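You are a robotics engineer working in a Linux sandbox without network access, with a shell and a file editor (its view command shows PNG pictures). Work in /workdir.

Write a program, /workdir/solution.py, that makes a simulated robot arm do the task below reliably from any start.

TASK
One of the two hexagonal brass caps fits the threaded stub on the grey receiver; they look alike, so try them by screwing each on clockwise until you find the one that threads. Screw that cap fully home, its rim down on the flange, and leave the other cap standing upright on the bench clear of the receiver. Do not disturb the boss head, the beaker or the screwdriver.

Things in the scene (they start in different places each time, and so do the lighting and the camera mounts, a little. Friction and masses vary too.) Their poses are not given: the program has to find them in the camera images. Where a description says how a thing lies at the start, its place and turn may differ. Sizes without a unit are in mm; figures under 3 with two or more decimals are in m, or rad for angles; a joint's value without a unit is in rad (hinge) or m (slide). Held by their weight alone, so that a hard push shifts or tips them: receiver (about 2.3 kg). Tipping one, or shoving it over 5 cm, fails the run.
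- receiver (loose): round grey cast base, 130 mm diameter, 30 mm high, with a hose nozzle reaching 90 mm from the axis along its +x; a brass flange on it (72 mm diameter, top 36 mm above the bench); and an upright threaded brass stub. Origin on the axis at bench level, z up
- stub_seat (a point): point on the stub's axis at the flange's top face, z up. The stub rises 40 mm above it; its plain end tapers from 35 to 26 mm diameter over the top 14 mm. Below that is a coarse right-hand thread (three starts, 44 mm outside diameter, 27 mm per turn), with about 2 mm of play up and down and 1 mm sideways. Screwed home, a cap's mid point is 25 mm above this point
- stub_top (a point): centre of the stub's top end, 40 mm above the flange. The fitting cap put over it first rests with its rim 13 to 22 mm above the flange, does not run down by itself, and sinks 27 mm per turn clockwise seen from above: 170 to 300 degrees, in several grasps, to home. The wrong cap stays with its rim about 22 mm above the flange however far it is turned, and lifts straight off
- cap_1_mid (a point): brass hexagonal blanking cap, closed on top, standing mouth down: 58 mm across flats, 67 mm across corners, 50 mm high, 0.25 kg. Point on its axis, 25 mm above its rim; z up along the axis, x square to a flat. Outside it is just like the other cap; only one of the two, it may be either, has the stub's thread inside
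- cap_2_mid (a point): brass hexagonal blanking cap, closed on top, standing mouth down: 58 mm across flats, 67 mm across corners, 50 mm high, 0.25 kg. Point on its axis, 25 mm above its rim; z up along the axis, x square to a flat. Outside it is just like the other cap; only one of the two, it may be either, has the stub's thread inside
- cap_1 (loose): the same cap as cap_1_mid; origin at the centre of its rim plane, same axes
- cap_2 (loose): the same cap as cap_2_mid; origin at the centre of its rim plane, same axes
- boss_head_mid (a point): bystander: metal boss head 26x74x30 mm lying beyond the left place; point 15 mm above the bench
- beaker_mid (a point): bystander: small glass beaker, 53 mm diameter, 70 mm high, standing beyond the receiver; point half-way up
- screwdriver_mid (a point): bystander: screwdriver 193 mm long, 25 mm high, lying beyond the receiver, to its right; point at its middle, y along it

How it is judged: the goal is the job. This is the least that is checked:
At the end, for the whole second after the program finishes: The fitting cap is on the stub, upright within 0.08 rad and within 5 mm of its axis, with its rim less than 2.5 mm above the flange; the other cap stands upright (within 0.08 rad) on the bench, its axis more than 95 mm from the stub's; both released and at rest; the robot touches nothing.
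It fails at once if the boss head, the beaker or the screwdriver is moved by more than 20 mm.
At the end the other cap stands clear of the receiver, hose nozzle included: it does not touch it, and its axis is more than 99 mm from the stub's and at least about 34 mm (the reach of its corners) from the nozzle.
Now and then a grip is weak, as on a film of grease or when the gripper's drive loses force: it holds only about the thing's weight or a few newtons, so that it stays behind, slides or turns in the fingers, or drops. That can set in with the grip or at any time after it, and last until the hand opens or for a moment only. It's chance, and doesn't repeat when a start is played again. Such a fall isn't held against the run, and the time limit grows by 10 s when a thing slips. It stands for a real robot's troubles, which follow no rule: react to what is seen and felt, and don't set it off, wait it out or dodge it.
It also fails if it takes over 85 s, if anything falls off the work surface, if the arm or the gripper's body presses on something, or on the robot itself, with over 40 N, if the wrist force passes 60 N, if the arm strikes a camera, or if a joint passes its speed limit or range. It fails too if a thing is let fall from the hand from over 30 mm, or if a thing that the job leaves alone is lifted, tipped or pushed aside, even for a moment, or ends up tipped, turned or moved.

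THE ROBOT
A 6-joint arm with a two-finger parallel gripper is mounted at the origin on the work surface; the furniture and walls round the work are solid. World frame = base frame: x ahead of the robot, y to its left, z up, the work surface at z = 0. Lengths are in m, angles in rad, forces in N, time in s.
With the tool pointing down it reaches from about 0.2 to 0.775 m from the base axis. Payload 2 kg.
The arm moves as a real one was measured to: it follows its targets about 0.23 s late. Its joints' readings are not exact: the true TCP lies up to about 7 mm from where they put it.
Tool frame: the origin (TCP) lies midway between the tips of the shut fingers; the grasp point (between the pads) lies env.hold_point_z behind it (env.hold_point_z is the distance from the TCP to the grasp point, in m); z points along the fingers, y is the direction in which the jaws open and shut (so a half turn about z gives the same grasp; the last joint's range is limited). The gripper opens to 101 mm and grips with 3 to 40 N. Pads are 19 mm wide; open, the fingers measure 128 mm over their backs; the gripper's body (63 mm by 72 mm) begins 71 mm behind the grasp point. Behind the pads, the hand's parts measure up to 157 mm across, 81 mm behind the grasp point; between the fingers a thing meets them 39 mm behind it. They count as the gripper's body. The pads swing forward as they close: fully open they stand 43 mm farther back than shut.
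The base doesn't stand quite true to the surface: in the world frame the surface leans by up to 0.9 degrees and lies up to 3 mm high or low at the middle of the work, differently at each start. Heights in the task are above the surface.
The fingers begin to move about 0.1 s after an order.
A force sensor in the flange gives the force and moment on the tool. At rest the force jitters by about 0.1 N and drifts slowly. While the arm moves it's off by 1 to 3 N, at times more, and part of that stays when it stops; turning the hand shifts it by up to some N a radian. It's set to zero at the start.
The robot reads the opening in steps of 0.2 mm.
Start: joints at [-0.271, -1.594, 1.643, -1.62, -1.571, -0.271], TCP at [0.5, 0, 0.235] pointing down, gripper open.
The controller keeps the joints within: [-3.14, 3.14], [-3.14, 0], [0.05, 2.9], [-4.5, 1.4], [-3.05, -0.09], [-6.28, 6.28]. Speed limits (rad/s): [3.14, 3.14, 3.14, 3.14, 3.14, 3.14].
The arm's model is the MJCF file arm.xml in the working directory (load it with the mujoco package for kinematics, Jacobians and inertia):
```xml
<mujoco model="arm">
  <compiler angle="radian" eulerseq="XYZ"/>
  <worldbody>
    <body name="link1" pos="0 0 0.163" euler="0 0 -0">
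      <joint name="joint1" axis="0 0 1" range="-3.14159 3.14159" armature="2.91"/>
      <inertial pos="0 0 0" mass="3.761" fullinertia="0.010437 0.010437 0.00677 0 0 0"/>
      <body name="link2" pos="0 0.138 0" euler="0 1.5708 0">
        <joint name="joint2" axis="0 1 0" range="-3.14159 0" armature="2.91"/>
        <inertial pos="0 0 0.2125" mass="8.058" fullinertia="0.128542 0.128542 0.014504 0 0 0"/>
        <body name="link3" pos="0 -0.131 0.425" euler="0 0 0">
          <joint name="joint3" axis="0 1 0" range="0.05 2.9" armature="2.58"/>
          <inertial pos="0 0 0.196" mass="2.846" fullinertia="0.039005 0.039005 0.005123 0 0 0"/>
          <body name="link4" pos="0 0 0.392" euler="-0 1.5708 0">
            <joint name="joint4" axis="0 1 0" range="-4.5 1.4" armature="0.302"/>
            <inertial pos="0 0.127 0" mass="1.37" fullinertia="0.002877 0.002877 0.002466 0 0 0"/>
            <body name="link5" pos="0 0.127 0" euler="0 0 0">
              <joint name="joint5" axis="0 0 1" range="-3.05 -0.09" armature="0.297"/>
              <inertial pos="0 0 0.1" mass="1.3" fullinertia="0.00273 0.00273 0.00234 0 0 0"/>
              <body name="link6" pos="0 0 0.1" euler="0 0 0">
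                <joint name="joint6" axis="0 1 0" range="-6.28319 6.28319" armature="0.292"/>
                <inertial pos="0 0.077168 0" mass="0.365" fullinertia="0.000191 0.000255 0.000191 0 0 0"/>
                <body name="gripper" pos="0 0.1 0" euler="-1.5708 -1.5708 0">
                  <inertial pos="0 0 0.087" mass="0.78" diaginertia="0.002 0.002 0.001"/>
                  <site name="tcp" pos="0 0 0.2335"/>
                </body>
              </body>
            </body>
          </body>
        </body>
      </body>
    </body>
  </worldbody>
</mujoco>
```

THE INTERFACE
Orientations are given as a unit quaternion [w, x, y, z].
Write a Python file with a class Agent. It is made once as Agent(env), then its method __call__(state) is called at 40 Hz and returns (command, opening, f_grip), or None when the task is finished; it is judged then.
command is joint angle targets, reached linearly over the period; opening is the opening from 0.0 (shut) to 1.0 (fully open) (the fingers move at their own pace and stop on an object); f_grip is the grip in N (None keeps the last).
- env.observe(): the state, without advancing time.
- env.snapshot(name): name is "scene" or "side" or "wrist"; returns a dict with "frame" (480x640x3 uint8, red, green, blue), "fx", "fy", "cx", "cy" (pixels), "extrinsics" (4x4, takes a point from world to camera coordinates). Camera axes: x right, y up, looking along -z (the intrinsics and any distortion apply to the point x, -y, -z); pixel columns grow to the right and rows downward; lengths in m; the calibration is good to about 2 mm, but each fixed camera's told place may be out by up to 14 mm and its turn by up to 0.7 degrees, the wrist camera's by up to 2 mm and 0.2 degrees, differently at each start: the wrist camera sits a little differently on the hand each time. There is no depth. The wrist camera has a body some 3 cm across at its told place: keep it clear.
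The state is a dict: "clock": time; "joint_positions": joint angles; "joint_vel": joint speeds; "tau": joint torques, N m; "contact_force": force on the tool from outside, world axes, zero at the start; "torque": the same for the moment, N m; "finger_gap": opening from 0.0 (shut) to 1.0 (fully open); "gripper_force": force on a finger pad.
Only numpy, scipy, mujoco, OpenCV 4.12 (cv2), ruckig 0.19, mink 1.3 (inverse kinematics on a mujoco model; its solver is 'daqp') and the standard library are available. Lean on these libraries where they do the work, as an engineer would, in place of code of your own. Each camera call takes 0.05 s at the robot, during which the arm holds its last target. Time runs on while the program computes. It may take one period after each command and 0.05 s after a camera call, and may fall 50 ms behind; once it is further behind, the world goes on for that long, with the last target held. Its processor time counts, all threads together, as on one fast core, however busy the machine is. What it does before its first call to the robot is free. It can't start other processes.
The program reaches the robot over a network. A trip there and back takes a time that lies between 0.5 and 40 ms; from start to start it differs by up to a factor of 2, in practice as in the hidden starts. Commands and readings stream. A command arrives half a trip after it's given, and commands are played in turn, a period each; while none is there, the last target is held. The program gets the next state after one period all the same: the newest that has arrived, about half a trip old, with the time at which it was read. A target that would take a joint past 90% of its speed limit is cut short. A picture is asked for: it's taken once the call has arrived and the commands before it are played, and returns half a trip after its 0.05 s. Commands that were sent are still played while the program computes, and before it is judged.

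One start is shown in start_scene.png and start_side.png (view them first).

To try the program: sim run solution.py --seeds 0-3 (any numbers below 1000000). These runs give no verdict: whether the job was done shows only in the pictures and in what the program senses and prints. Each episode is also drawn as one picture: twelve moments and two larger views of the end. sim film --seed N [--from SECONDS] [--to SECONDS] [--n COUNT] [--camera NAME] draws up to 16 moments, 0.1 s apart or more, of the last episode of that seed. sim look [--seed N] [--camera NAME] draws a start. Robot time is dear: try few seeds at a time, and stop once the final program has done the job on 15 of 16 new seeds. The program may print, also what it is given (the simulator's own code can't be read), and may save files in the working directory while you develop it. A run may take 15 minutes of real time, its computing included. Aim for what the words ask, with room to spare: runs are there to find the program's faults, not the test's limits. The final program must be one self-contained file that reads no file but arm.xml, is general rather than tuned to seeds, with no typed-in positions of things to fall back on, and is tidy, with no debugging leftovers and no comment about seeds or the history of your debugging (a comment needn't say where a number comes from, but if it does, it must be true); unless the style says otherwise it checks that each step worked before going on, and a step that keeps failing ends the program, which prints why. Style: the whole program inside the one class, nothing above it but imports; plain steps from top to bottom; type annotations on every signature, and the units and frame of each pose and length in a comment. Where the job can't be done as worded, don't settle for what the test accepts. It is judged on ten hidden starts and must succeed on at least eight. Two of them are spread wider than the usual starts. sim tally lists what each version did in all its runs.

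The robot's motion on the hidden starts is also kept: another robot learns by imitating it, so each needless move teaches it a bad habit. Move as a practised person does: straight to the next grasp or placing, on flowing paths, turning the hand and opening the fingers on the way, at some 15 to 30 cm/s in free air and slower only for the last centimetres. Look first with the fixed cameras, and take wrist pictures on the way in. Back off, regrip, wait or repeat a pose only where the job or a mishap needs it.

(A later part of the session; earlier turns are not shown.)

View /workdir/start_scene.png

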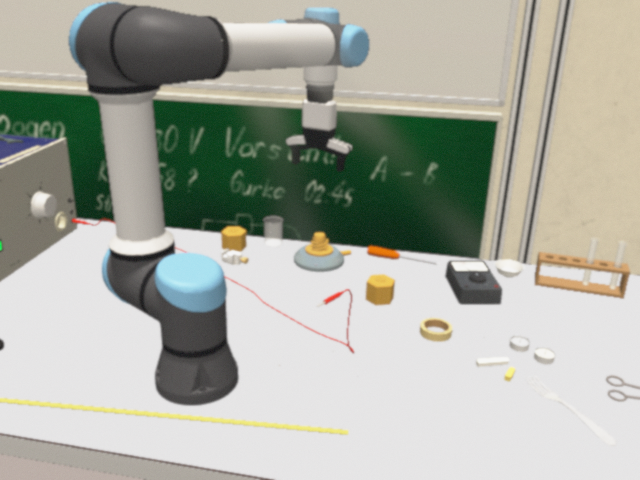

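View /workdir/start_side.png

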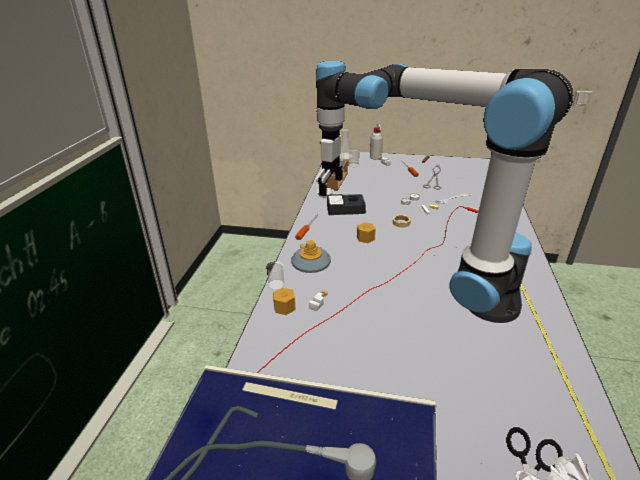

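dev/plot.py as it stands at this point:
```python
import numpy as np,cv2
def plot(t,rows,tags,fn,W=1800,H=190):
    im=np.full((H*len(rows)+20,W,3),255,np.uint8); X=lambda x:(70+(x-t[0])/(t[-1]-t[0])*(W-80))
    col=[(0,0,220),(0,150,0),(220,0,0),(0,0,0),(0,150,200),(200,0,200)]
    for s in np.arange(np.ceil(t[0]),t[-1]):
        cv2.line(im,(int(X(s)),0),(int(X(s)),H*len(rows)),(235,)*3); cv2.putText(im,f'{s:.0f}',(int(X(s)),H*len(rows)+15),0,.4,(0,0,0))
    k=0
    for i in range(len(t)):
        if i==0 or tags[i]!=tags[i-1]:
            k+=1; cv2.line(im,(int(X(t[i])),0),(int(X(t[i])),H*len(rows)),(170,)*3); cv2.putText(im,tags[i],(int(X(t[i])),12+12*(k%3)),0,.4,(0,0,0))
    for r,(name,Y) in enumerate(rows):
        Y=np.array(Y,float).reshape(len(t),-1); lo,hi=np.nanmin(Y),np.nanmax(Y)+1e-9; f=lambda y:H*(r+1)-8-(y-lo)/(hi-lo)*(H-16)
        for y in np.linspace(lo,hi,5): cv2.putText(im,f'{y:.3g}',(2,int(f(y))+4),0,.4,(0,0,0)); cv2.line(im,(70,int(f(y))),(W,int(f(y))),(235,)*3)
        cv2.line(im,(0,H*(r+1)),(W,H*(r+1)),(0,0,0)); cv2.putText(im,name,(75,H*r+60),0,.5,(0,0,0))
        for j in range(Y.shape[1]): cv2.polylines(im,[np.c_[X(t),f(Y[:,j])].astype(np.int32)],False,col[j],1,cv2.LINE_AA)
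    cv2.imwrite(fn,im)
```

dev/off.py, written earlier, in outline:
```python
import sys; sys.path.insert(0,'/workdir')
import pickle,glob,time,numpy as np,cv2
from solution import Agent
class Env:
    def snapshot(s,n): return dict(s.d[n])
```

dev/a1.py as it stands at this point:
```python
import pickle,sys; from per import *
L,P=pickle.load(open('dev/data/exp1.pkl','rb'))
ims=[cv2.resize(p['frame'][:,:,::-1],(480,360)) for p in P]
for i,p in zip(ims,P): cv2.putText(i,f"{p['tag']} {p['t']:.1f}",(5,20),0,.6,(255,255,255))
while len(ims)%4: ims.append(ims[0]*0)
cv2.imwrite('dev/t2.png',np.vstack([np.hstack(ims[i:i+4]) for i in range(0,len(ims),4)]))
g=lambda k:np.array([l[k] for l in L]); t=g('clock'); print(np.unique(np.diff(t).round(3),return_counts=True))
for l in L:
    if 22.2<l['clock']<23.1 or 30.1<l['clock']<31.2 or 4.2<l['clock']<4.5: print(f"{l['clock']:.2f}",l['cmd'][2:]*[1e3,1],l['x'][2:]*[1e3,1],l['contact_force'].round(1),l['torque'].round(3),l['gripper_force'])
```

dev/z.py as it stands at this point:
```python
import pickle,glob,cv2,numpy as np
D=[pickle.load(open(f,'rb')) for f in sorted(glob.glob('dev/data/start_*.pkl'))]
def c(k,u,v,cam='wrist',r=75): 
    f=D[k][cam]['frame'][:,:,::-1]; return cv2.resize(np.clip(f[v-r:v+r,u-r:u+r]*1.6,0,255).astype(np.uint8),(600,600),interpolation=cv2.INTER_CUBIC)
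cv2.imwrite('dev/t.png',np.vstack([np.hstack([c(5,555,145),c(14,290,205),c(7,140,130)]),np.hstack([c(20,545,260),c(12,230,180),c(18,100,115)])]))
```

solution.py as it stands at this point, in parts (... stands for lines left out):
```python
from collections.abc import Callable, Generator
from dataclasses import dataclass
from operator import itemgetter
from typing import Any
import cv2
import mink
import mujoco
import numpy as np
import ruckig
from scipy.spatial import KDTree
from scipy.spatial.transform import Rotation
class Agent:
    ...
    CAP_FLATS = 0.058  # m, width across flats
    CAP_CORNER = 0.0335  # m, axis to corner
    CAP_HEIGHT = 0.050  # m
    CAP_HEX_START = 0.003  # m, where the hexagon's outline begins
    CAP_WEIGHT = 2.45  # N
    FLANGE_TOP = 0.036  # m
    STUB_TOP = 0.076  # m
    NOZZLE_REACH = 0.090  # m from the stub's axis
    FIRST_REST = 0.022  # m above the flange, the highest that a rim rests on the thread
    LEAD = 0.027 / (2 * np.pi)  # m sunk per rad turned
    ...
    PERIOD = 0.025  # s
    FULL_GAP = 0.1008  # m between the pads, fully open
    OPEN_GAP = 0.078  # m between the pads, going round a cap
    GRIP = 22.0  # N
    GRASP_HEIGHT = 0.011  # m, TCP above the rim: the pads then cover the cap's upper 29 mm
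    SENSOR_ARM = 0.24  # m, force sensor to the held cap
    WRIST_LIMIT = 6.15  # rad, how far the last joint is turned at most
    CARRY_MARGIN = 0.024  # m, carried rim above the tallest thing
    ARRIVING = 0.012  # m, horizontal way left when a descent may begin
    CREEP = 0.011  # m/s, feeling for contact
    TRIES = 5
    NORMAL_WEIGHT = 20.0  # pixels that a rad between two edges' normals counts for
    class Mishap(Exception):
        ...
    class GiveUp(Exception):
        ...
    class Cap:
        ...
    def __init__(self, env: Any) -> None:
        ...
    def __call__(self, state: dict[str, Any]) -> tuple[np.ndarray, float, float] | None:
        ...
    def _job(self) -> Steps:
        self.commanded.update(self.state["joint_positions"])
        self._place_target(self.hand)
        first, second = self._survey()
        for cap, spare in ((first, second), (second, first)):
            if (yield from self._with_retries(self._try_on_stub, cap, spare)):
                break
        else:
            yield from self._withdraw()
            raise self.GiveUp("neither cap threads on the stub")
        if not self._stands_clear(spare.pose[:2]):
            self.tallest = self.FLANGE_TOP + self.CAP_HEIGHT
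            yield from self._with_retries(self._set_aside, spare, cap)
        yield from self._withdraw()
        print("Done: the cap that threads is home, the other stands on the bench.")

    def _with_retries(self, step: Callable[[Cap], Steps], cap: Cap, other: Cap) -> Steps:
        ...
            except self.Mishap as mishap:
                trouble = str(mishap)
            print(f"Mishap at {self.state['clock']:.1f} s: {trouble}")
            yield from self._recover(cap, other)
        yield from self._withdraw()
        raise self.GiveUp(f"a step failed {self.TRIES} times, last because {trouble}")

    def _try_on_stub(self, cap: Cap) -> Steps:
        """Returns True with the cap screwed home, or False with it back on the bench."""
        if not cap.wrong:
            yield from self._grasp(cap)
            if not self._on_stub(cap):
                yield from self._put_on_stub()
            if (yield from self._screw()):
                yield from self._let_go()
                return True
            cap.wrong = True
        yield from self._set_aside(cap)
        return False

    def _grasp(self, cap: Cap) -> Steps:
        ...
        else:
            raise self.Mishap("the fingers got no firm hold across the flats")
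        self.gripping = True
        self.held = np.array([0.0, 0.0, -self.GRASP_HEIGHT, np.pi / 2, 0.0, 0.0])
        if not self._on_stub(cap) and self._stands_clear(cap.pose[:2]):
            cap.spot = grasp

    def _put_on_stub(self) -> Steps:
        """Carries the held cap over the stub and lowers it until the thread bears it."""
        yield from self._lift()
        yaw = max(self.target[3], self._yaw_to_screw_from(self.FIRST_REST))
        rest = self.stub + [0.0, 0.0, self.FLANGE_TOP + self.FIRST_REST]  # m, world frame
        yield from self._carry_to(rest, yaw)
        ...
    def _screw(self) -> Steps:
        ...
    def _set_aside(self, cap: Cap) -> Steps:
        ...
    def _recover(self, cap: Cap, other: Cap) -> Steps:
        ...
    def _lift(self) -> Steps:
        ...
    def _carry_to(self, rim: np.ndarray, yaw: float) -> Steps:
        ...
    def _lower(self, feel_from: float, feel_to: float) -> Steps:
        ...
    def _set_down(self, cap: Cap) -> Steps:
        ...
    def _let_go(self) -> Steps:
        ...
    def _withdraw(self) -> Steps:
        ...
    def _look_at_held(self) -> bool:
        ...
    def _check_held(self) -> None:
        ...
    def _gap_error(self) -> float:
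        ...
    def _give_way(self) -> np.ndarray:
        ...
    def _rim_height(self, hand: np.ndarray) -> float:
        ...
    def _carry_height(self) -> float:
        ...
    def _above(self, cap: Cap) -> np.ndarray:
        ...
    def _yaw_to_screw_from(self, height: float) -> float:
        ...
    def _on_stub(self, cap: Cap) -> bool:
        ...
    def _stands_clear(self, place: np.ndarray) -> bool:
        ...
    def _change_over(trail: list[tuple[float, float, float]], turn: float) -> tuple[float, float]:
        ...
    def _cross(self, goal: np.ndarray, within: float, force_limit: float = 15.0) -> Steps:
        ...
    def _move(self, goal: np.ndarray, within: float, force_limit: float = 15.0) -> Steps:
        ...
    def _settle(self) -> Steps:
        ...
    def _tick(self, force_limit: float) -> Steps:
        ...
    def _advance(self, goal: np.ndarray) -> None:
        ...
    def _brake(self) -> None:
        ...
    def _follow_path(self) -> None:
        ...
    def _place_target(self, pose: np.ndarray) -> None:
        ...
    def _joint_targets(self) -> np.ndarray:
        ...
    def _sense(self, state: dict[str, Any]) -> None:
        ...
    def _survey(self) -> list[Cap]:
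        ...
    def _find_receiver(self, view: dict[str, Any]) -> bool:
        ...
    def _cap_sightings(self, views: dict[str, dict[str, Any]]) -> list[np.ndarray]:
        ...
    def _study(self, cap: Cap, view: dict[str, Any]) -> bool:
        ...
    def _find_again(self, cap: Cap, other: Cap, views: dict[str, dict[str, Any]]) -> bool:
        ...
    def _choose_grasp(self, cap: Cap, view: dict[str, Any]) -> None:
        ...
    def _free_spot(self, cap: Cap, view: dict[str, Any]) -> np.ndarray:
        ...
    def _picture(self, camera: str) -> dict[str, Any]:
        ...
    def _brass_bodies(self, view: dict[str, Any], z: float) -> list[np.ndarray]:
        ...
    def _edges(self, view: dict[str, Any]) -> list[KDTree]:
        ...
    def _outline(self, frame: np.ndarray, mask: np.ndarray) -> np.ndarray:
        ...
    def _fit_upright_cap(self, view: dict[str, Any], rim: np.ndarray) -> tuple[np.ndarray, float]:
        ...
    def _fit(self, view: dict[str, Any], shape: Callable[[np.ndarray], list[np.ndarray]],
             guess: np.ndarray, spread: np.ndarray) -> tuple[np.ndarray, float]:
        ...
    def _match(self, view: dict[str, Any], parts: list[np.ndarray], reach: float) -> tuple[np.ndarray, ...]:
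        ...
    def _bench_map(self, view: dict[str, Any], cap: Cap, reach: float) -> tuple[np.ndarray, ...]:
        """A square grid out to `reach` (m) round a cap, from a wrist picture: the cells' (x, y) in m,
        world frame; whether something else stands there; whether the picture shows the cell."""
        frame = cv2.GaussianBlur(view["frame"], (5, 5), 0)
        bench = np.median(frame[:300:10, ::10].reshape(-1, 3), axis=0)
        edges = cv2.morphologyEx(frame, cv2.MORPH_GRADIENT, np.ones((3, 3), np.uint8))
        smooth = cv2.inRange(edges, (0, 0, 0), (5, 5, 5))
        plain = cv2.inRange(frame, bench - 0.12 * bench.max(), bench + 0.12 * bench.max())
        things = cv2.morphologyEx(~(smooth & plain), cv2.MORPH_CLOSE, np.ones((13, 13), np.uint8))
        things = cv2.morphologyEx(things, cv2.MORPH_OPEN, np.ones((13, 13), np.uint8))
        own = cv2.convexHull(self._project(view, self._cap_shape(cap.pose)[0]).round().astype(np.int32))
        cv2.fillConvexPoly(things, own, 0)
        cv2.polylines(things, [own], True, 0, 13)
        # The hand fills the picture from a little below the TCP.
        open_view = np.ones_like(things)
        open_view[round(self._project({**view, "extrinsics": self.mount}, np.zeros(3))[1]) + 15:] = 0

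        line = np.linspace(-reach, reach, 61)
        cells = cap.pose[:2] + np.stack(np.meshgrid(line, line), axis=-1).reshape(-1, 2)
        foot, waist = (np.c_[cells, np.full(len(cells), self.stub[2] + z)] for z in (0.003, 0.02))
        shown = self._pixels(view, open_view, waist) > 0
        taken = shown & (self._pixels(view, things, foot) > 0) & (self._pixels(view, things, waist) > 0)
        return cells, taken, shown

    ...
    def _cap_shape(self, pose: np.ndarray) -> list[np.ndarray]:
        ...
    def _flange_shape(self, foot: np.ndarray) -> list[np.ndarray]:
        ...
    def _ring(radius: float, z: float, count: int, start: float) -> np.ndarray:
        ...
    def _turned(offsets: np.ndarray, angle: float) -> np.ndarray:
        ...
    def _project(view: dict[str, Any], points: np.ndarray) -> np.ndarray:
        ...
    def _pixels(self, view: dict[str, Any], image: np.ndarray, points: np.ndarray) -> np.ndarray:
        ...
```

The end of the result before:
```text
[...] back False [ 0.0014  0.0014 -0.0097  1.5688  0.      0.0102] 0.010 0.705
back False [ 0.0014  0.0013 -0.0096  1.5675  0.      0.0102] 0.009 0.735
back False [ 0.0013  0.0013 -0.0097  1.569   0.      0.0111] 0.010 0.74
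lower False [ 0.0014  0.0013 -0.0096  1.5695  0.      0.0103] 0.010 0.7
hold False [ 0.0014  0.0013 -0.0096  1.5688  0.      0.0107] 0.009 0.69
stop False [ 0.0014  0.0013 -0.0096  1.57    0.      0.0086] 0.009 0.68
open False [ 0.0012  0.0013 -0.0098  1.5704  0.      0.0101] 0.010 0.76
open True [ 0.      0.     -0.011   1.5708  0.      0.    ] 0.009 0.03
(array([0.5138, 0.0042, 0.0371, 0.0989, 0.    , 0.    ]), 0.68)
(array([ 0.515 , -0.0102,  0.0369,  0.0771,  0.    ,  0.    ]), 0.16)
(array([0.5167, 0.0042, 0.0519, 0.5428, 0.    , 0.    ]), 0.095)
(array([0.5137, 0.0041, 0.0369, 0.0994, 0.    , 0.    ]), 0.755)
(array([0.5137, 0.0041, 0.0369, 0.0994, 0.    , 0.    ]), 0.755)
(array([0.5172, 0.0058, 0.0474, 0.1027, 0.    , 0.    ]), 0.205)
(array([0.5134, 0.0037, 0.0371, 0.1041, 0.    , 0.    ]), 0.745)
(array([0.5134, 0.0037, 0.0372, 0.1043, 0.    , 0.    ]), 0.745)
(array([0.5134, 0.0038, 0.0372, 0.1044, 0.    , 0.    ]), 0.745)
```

```bash
cd /workdir; mkdir -p dev/logs; cat > dev/wrap.py <<'E'
import sys; sys.path.insert(0,'/workdir')
import pickle, time, numpy as np, cv2, solution
class Env:
    def __init__(s,env,a): s.env=env; s.a=a
    def snapshot(s,n):
        v=s.env.snapshot(n); s.a.pics.append(dict(v,name=n,t=s.a.state['clock'],tag=s.a.tag)); return v
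class Agent(solution.Agent):
    def __init__(s,env):
        super().__init__(Env(env,s)); s.log=[]; s.pics=[]; s.tag=''; s.notes=[]
    def hook(s,r): return r
    def __call__(s,st):
        t=time.process_time(); r=super().__call__(st); g=s.steps; names=[]
        while g is not None and hasattr(g,'gi_code'): names.append(g.gi_code.co_name.strip('_')); g=g.gi_yieldfrom
        s.names=names; s.tag='/'.join([n for n in names if n not in('job','with_retries','tick','try_on_stub','put_on_stub','set_aside')][-2:])
        s.log.append(dict(st,cmd=s.target.copy(),x=s.hand.copy(),load=s.load.copy(),tag=s.tag,h=s._rim_height(s.hand),held=s.held.copy(),idle=s.idle_force,cpu=time.process_time()-t))
        if r is None:
            s.env.snapshot('wrist'); v=s._picture('wrist'); p,seen=s._fit_upright_cap(v,s.stub+[0,0,.036])
            key=f'{s.key}'; print('log',key,'final cap-stub mm',((p[:3]-s.stub-[0,0,.036])*1e3).round(1),round(seen,2))
            pickle.dump((s.log,s.pics,s.notes),open(f'/workdir/dev/logs/{key}.pkl','wb')); return None
        return s.hook(r)
    def _survey(s):
        c=super()._survey(); s.key=f'{s.stub[0]*1e3:.0f}_{s.stub[1]*1e3:.0f}'; s.caps=c; return c
    def _look_at_held(s):
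        r=super()._look_at_held(); s.notes.append((s.state['clock'],'held',s.held.copy(),r)); return r
    def _screw(s):
        h=s._rim_height(s.hand); y=s.hand[3]; t=s.state['clock']; n=len(s.log)
        try: r=yield from super()._screw(); return r
        finally:
            L=np.array([l['load'] for l in s.log[n:]]) if len(s.log)>n else np.zeros((1,3))
            print(f"screw t={t:.1f}-{s.state['clock']:.1f} h {h*1e3:.1f}->{s._rim_height(s.hand)*1e3:.1f} turn {np.degrees(y-s.hand[3]):.0f} lat {np.hypot(*L[:,:2].T).max():.1f} fz {L[:,2].min():.1f}..{L[:,2].max():.1f} held {(s.held[:3]*1e3).round(1)} {s.held[5]:.3f}")
E
cat > dev/p2.py <<'E'
import pickle,sys; from plot import *
L,P,N=pickle.load(open(f'dev/logs/{sys.argv[1]}.pkl','rb')); a,b=(float(x) for x in sys.argv[2:4]); L=[l for l in L if a<=l['clock']<=b]
g=lambda k:np.array([l[k] for l in L]); x=g('x'); c=g('cmd'); t=g('clock'); v=np.linalg.norm(np.gradient(x[:,:3],t,axis=0),axis=1)
plot(t,[('z',np.c_[c[:,2],x[:,2]]*1e3),('xy',(x[:,:2]-x[-1,:2])*1e3),('speed',v),('yaw',np.c_[c[:,3],x[:,3]]),('load',g('load')),('Tz',g('torque')[:,2]),('gap,gf',np.c_[g('finger_gap')*100.8,g('gripper_force')])],g('tag'),'dev/t.png',H=160)
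print('cpu',np.sort(g('cpu'))[-8:].round(3),np.median(g('cpu')))
if len(sys.argv)>4:
  for n in N:
    if a<=n[0]<=b: print(f'{n[0]:.2f}',n[1],(n[2]*[1e3,1e3,1e3,1,1,1]).round(2),n[3])
  ims=[]
  for p in P:
    if a<=p['t']<=b: i=cv2.resize(p['frame'][:,:,::-1],(400,300)); cv2.putText(i,f"{p['tag']} {p['t']:.1f}",(5,20),0,.6,(255,255,255)); ims.append(i)
  while len(ims)%4: ims.append(ims[0]*0)
  cv2.imwrite('dev/t2.png',np.vstack([np.hstack(ims[i:i+4]) for i in range(0,len(ims),4)]))
E
sim run dev/wrap.py --seeds 0-3
```

```text
seed 0: ran (13.75 s)
  peaks (forces smoothed over 0.04 s; joint_speed as a share of its limit): {'wrist_N': 8.57, 'joint_speed': 0.57}
  printed:
    screw t=6.3-11.2 h 17.0->-0.4 turn 268 lat 3.8 fz -3.7..8.6 held [  0.1  -0.7 -11.3] -0.001
    Done: the cap that threads is home, the other stands on the bench.
    log 523_-75 final cap-stub mm [ 1.4 -0.5 -0.5] 0.74
seed 1: ran (26.4 s)
  peaks (forces smoothed over 0.04 s; joint_speed as a share of its limit): {'wrist_N': 23.87, 'joint_speed': 0.7}
  printed:
    screw t=5.5-7.7 h 20.6->20.3 turn 92 lat 2.9 fz 0.9..13.2 held [  0.    1.3 -10.6] 0.003
    screw t=19.1-23.8 h 14.4->-0.8 turn 236 lat 3.1 fz -2.9..9.5 held [ -0.8   1.3 -11.4] 0.008
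    Done: the cap that threads is home, the other stands on the bench.
    log 520_-6 final cap-stub mm [ 1.  -3.3 -1.2] 0.72
seed 2: ran (13.62 s)
  peaks (forces smoothed over 0.04 s; joint_speed as a share of its limit): {'wrist_N': 8.91, 'joint_speed': 0.57}
  printed:
    screw t=5.3-11.0 h 20.3->-1.0 turn 325 lat 7.4 fz -2.8..8.7 held [  1.2  -0.3 -10.2] -0.010
    Done: the cap that threads is home, the other stands on the bench.
    log 563_5 final cap-stub mm [ 1.2 -0.6 -1.6] 0.76
seed 3: ran (30.95 s)
  peaks (forces smoothed over 0.04 s; joint_speed as a share of its limit): {'wrist_N': 24.28, 'joint_speed': 0.76}
  printed:
    Mishap at 4.0 s: the cap left the fingers or turned in them
    screw t=10.7-12.9 h 21.4->21.3 turn 92 lat 4.2 fz -0.4..12.2 held [  1.5  -0.1 -10.3] -0.020
    screw t=23.5-28.4 h 16.9->-0.2 turn 271 lat 4.3 fz -3.6..8.6 held [  0.8  -0.1 -10.8] 0.003
    Done: the cap that threads is home, the other stands on the bench.
    log 548_2 final cap-stub mm [ 0.6  1.8 -0.4] 0.74
seed 0 drawn, picture: /workdir/pics/film_29_0.png
seed 1 drawn, picture: /workdir/pics/film_29_1.png
seed 2 drawn, picture: /workdir/pics/film_29_2.png
seed 3 drawn, picture: /workdir/pics/film_29_3.png
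4 run
```

```bash
cd /workdir; python dev/p2.py 520_-6 0 100 1
```

View /workdir/dev/t.png

View /workdir/pics/film_29_3.png

```text
cpu [0.011 0.013 0.013 0.013 0.019 0.02  0.02  0.076] 0.0
3.19 held [ -0.08   1.19 -10.72   1.57   0.     0.  ] False
4.31 held [ -0.09   1.19 -10.68   1.57   0.     0.  ] False
5.55 held [ -0.04   1.23 -10.62   1.57   0.     0.  ] False
7.72 held [  0.04   1.28 -10.6    1.57   0.     0.  ] False
8.09 held [  0.12   1.28 -10.6    1.57   0.     0.  ] False
9.18 held [ -0.08   1.22 -10.71   1.57   0.     0.  ] False
10.50 held [-1.30e-01  1.20e+00 -1.06e+01  1.57e+00  0.00e+00  1.00e-02] False
16.16 held [-9.900e-01  1.200e+00 -1.146e+01  1.570e+00  0.000e+00  1.000e-02] False
17.35 held [-9.400e-01  1.220e+00 -1.141e+01  1.570e+00  0.000e+00  1.000e-02] False
19.15 held [-9.200e-01  1.220e+00 -1.134e+01  1.570e+00  0.000e+00  1.000e-02] False
20.17 held [-9.200e-01  1.230e+00 -1.138e+01  1.570e+00  0.000e+00  1.000e-02] False
23.83 held [-7.800e-01  1.270e+00 -1.144e+01  1.570e+00  0.000e+00  1.000e-02] False
```

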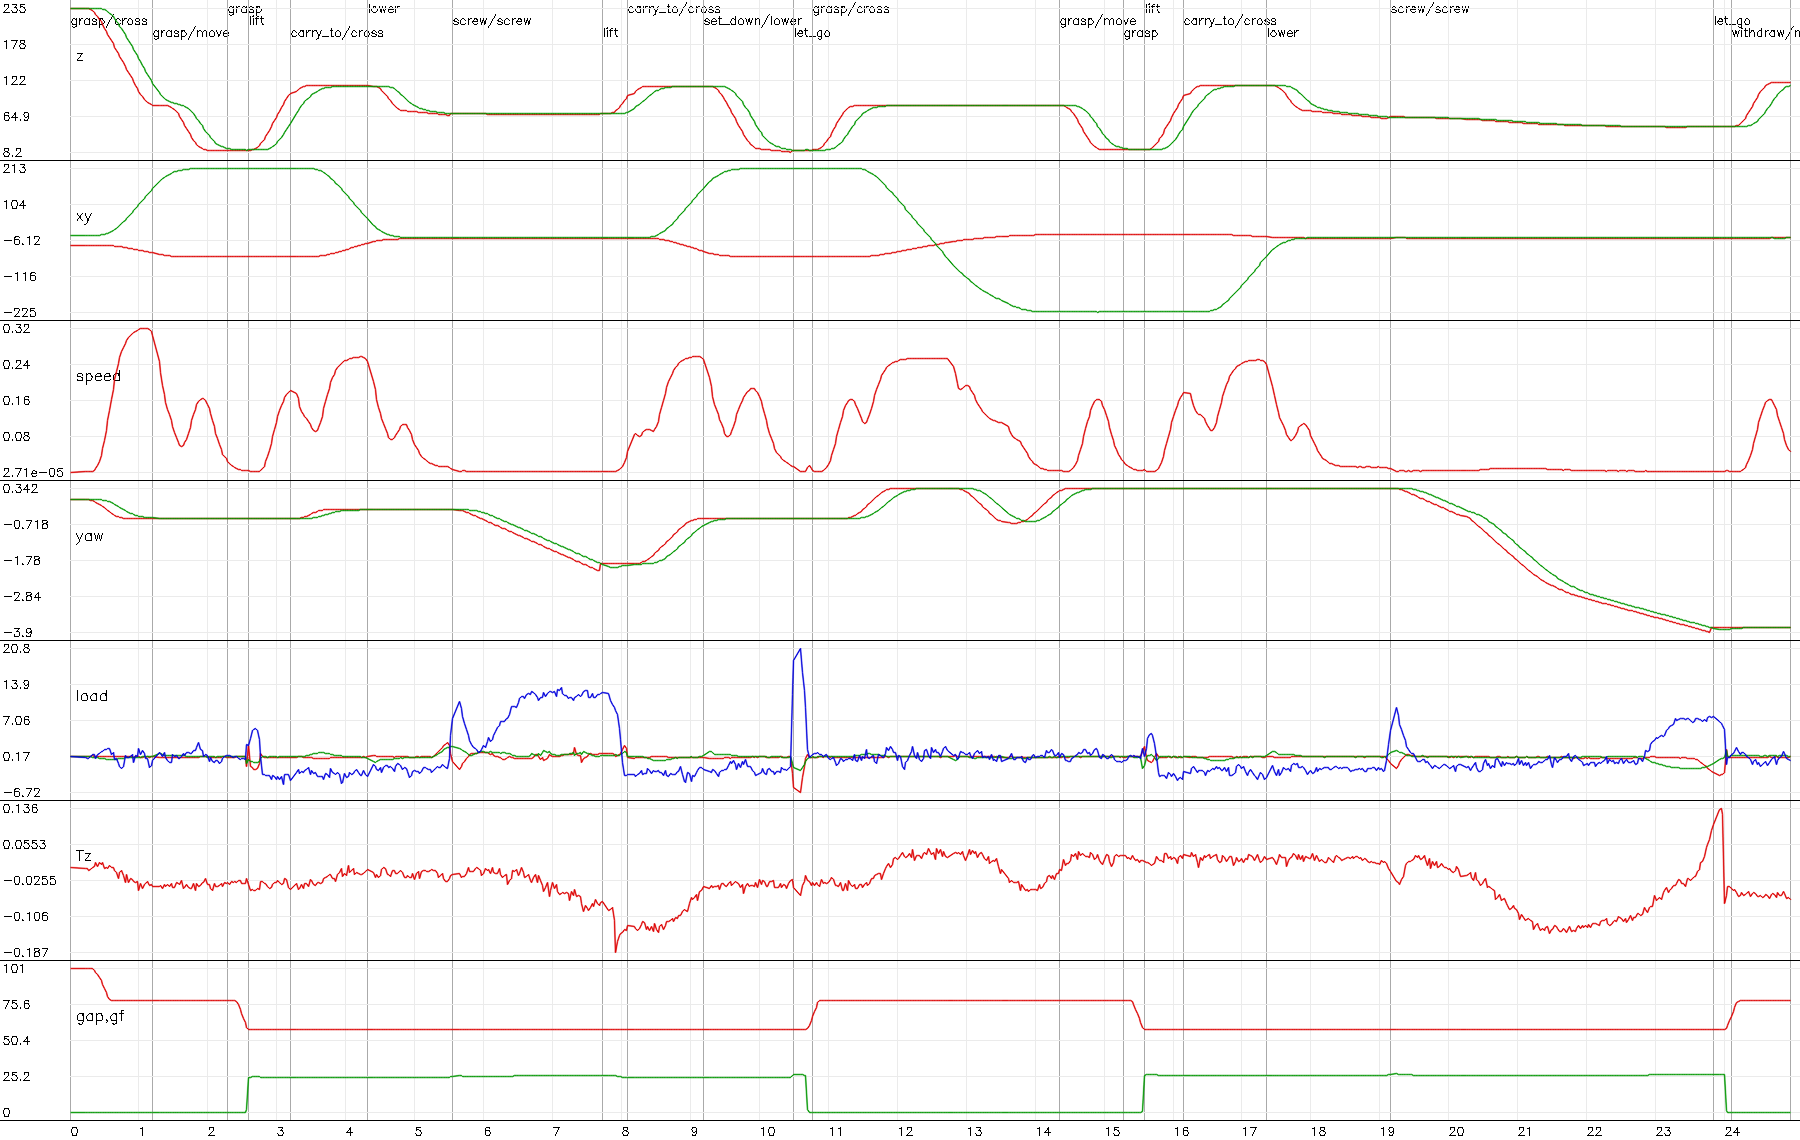

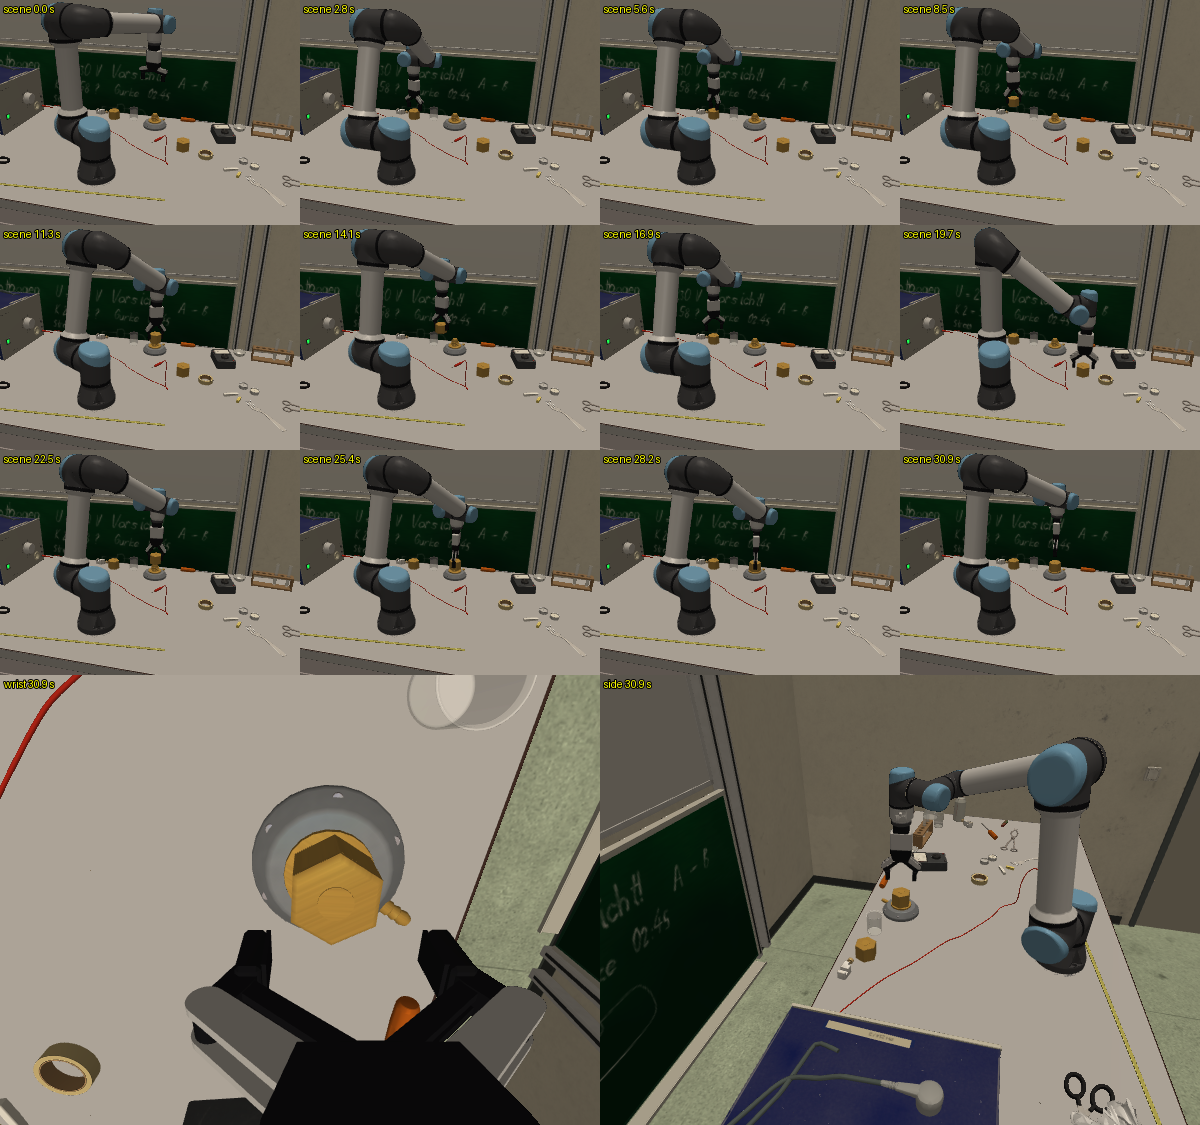

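```bash
cd /workdir; python dev/p2.py 520_-6 11 15 1; cp dev/t2.png dev/t3.png;  python dev/p2.py 548_2 1.5 9 1; python -c "
import cv2,numpy as np
cv2.imwrite('dev/t2.png',np.vstack([cv2.imread('dev/t3.png'),cv2.imread('dev/t2.png')]))"
```

View /workdir/dev/t.png

View /workdir/dev/t2.png

```text
cpu [0.001 0.001 0.002 0.002 0.002 0.002 0.019 0.02 ] 0.0
cpu [0.001 0.001 0.001 0.001 0.002 0.008 0.011 0.052] 0.0
3.99 held [ 4.000e-01 -8.300e-01 -5.093e+01  1.570e+00  0.000e+00 -2.000e-02] True
8.25 held [  1.2   -0.19 -10.56   1.57   0.    -0.02] False
```

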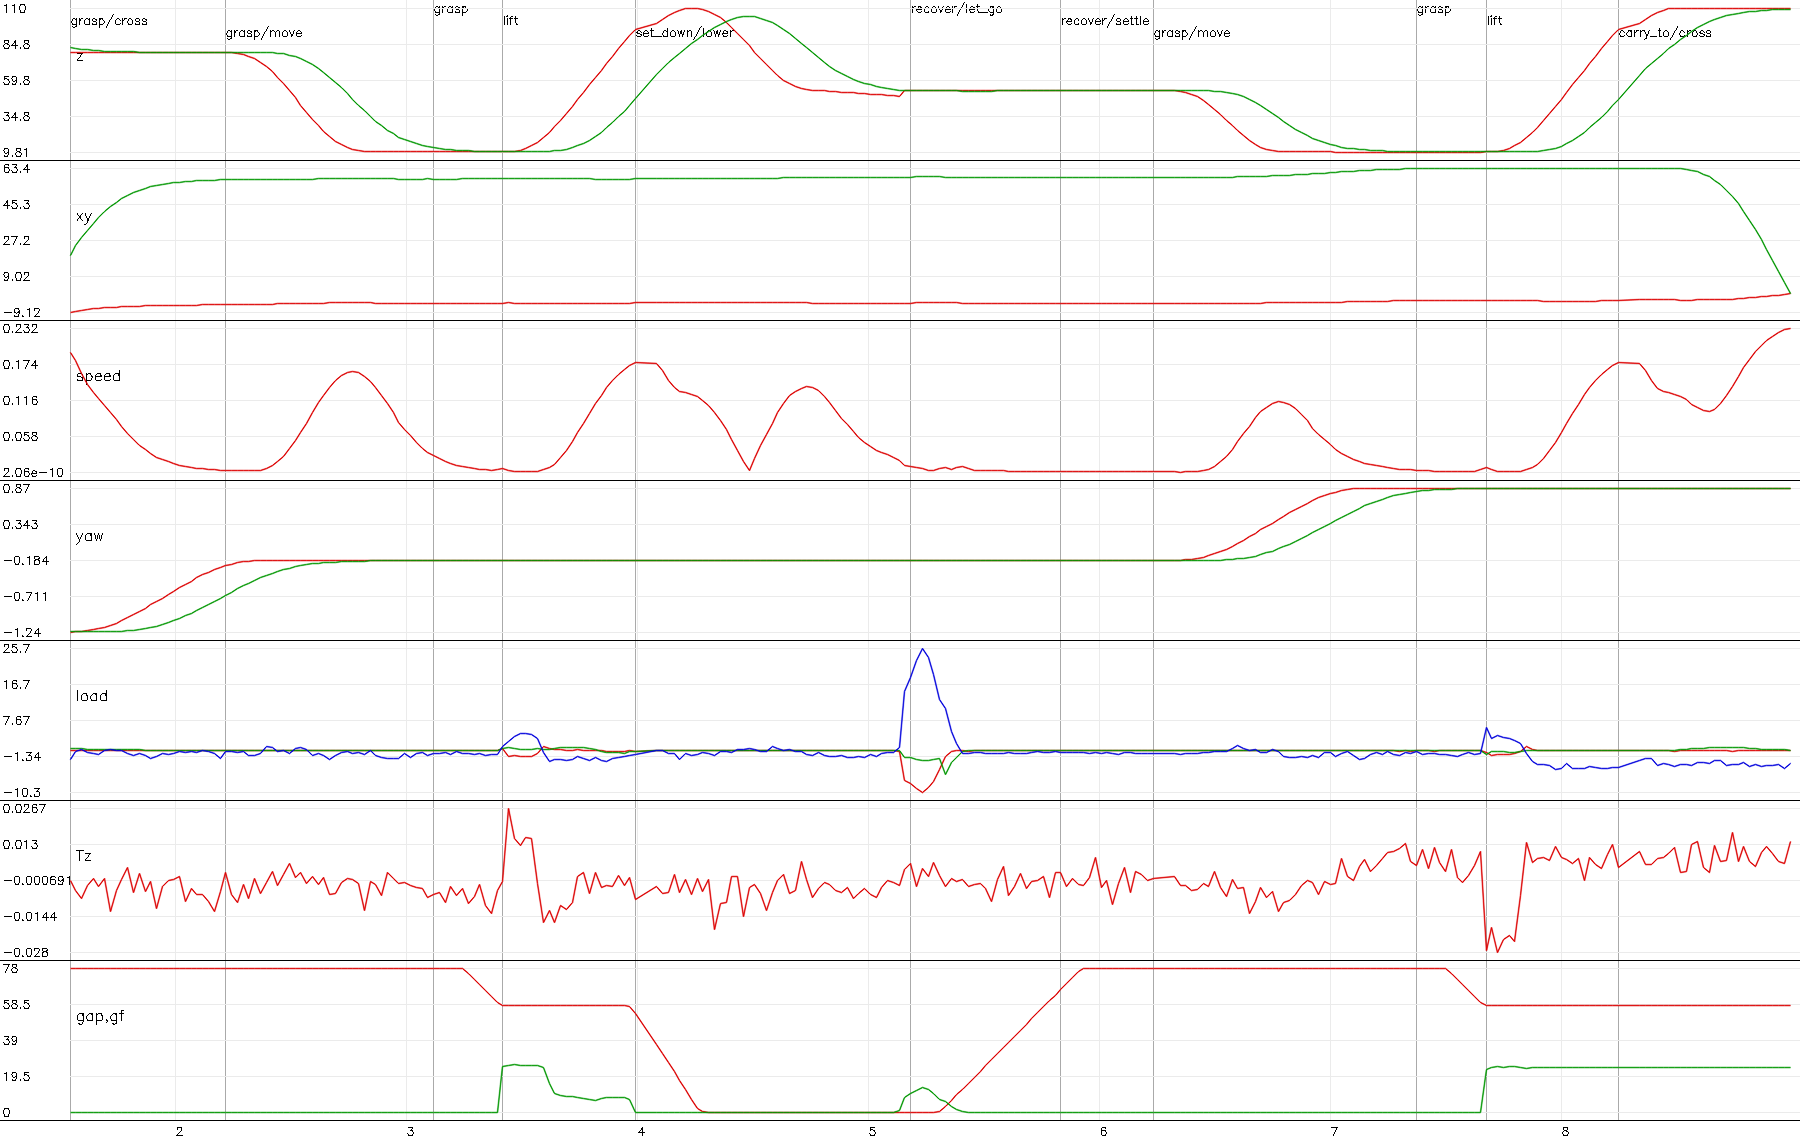

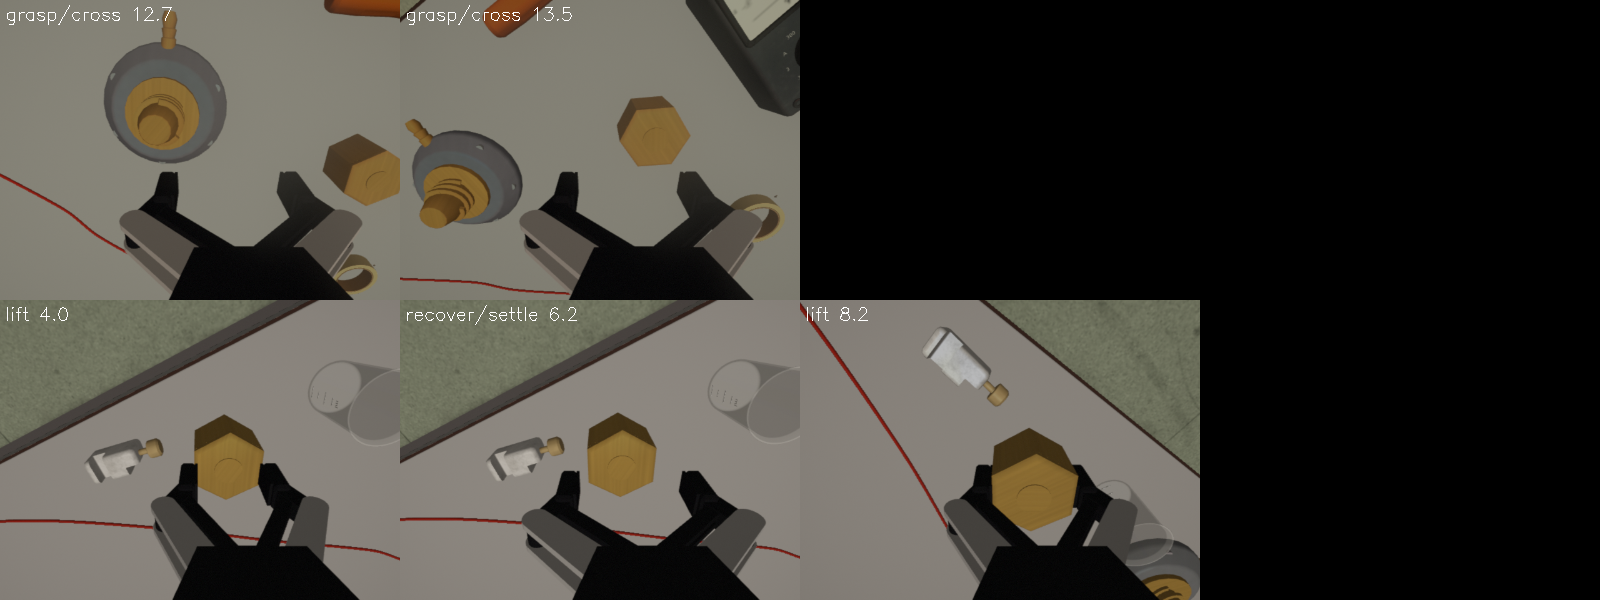

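```bash
cd /workdir; cat > dev/ed2.py <<'E'
s=open('solution.py').read()
a=s.index('        frame = cv2.GaussianBlur(view["frame"], (5, 5), 0)'); b=s.index('        line = np.linspace(-reach')
s=s[:a]+'''        frame = cv2.GaussianBlur(view["frame"], (5, 5), 0)
        bench = np.median(frame[:300:10, ::10].reshape(-1, 3), axis=0)
        plain = cv2.inRange(frame, bench - 0.15 * bench.max(), bench + 0.15 * bench.max())
        grey = cv2.cvtColor(frame, cv2.COLOR_RGB2GRAY)
        smooth = cv2.inRange(cv2.morphologyEx(grey, cv2.MORPH_GRADIENT, np.ones((3, 3), np.uint8)), 0, 2)
        # Small patches that look like bench are the bench seen through glass.
        bare = cv2.morphologyEx(smooth & plain, cv2.MORPH_OPEN, np.ones((5, 5), np.uint8))
        _, labels, stats, _ = cv2.connectedComponentsWithStats(bare, connectivity=4)
        things = ((stats[:, cv2.CC_STAT_AREA] < 5000)[labels] | (bare == 0)).astype(np.uint8)
        own = cv2.convexHull(self._project(view, self._cap_shape(cap.pose)[0]).round().astype(np.int32))
        cv2.fillConvexPoly(things, own, 0)
        cv2.polylines(things, [own], True, 0, 9)
        things = cv2.morphologyEx(things, cv2.MORPH_OPEN, np.ones((13, 13), np.uint8))  # drops cables
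        # The hand fills the picture from the TCP's row down.
        open_view = np.ones_like(things)
        open_view[round(self._project({**view, "extrinsics": self.mount}, np.zeros(3))[1]) - 6:] = 0

'''+s[b:]
open('solution.py','w').write(s)
E
python dev/ed2.py; cat > dev/off2.py <<'E'
from off import *
D=[pickle.load(open(f,'rb')) for f in sorted(glob.glob('dev/data/start_*.pkl'))]
out=[]
def draw(a,v,c):
    im=v['frame'][:,:,::-1].copy(); cells,taken,shown=a._bench_map(v,c,.1)
    for p in a._project(v,np.c_[cells[taken],np.zeros(taken.sum())]): cv2.circle(im,tuple(p.astype(int)),1,(0,0,255),-1)
    r=a._turned(np.array([[-.012,-.06],[.012,-.06],[.012,.06],[-.012,.06]]),c.hand_yaw)+c.pose[:2]
    cv2.polylines(im,[a._project(v,np.c_[r,np.zeros(4)]).astype(np.int32)],True,(0,255,0) if c.studied else (255,0,0))
    cv2.putText(im,f'{c.hand_yaw:.2f}',(5,20),0,.7,(255,255,255)); out.append(cv2.resize(im[:340],None,fx=.6,fy=.6,interpolation=cv2.INTER_AREA))
for k in (1,2,5,7,9,14,18,19,20,21):
    a=mk(D[k]); caps=a._survey(); draw(a,a._picture('wrist'),max(caps,key=lambda c:c.pose[1]))
for key in sys.argv[1:]:
    L,P,N=pickle.load(open(f'dev/logs/{key}.pkl','rb')); a=mk({'state':L[0],**{p['name']:p for p in P[:3]}}); caps=a._survey()
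    for p in P[3:]:
        if p['tag'].startswith(('grasp','recover')) and p['name']=='wrist':
            a.env.d={'wrist':p}; v=a._picture('wrist'); cam=np.linalg.inv(p['extrinsics'])[:3,3]; tcp=(np.linalg.inv(p['extrinsics'])@a.mount)[:3,3]
            c=min(caps,key=lambda c:np.hypot(*(c.pose[:2]-tcp[:2]))); a._study(c,v); draw(a,v,c)
while len(out)%5: out.append(out[0]*0)
cv2.imwrite('dev/t.png',np.vstack([np.hstack(out[i:i+5]) for i in range(0,len(out),5)]))
E
python dev/off2.py 523_-75 520_-6 563_5 548_2
```

View /workdir/dev/t.png

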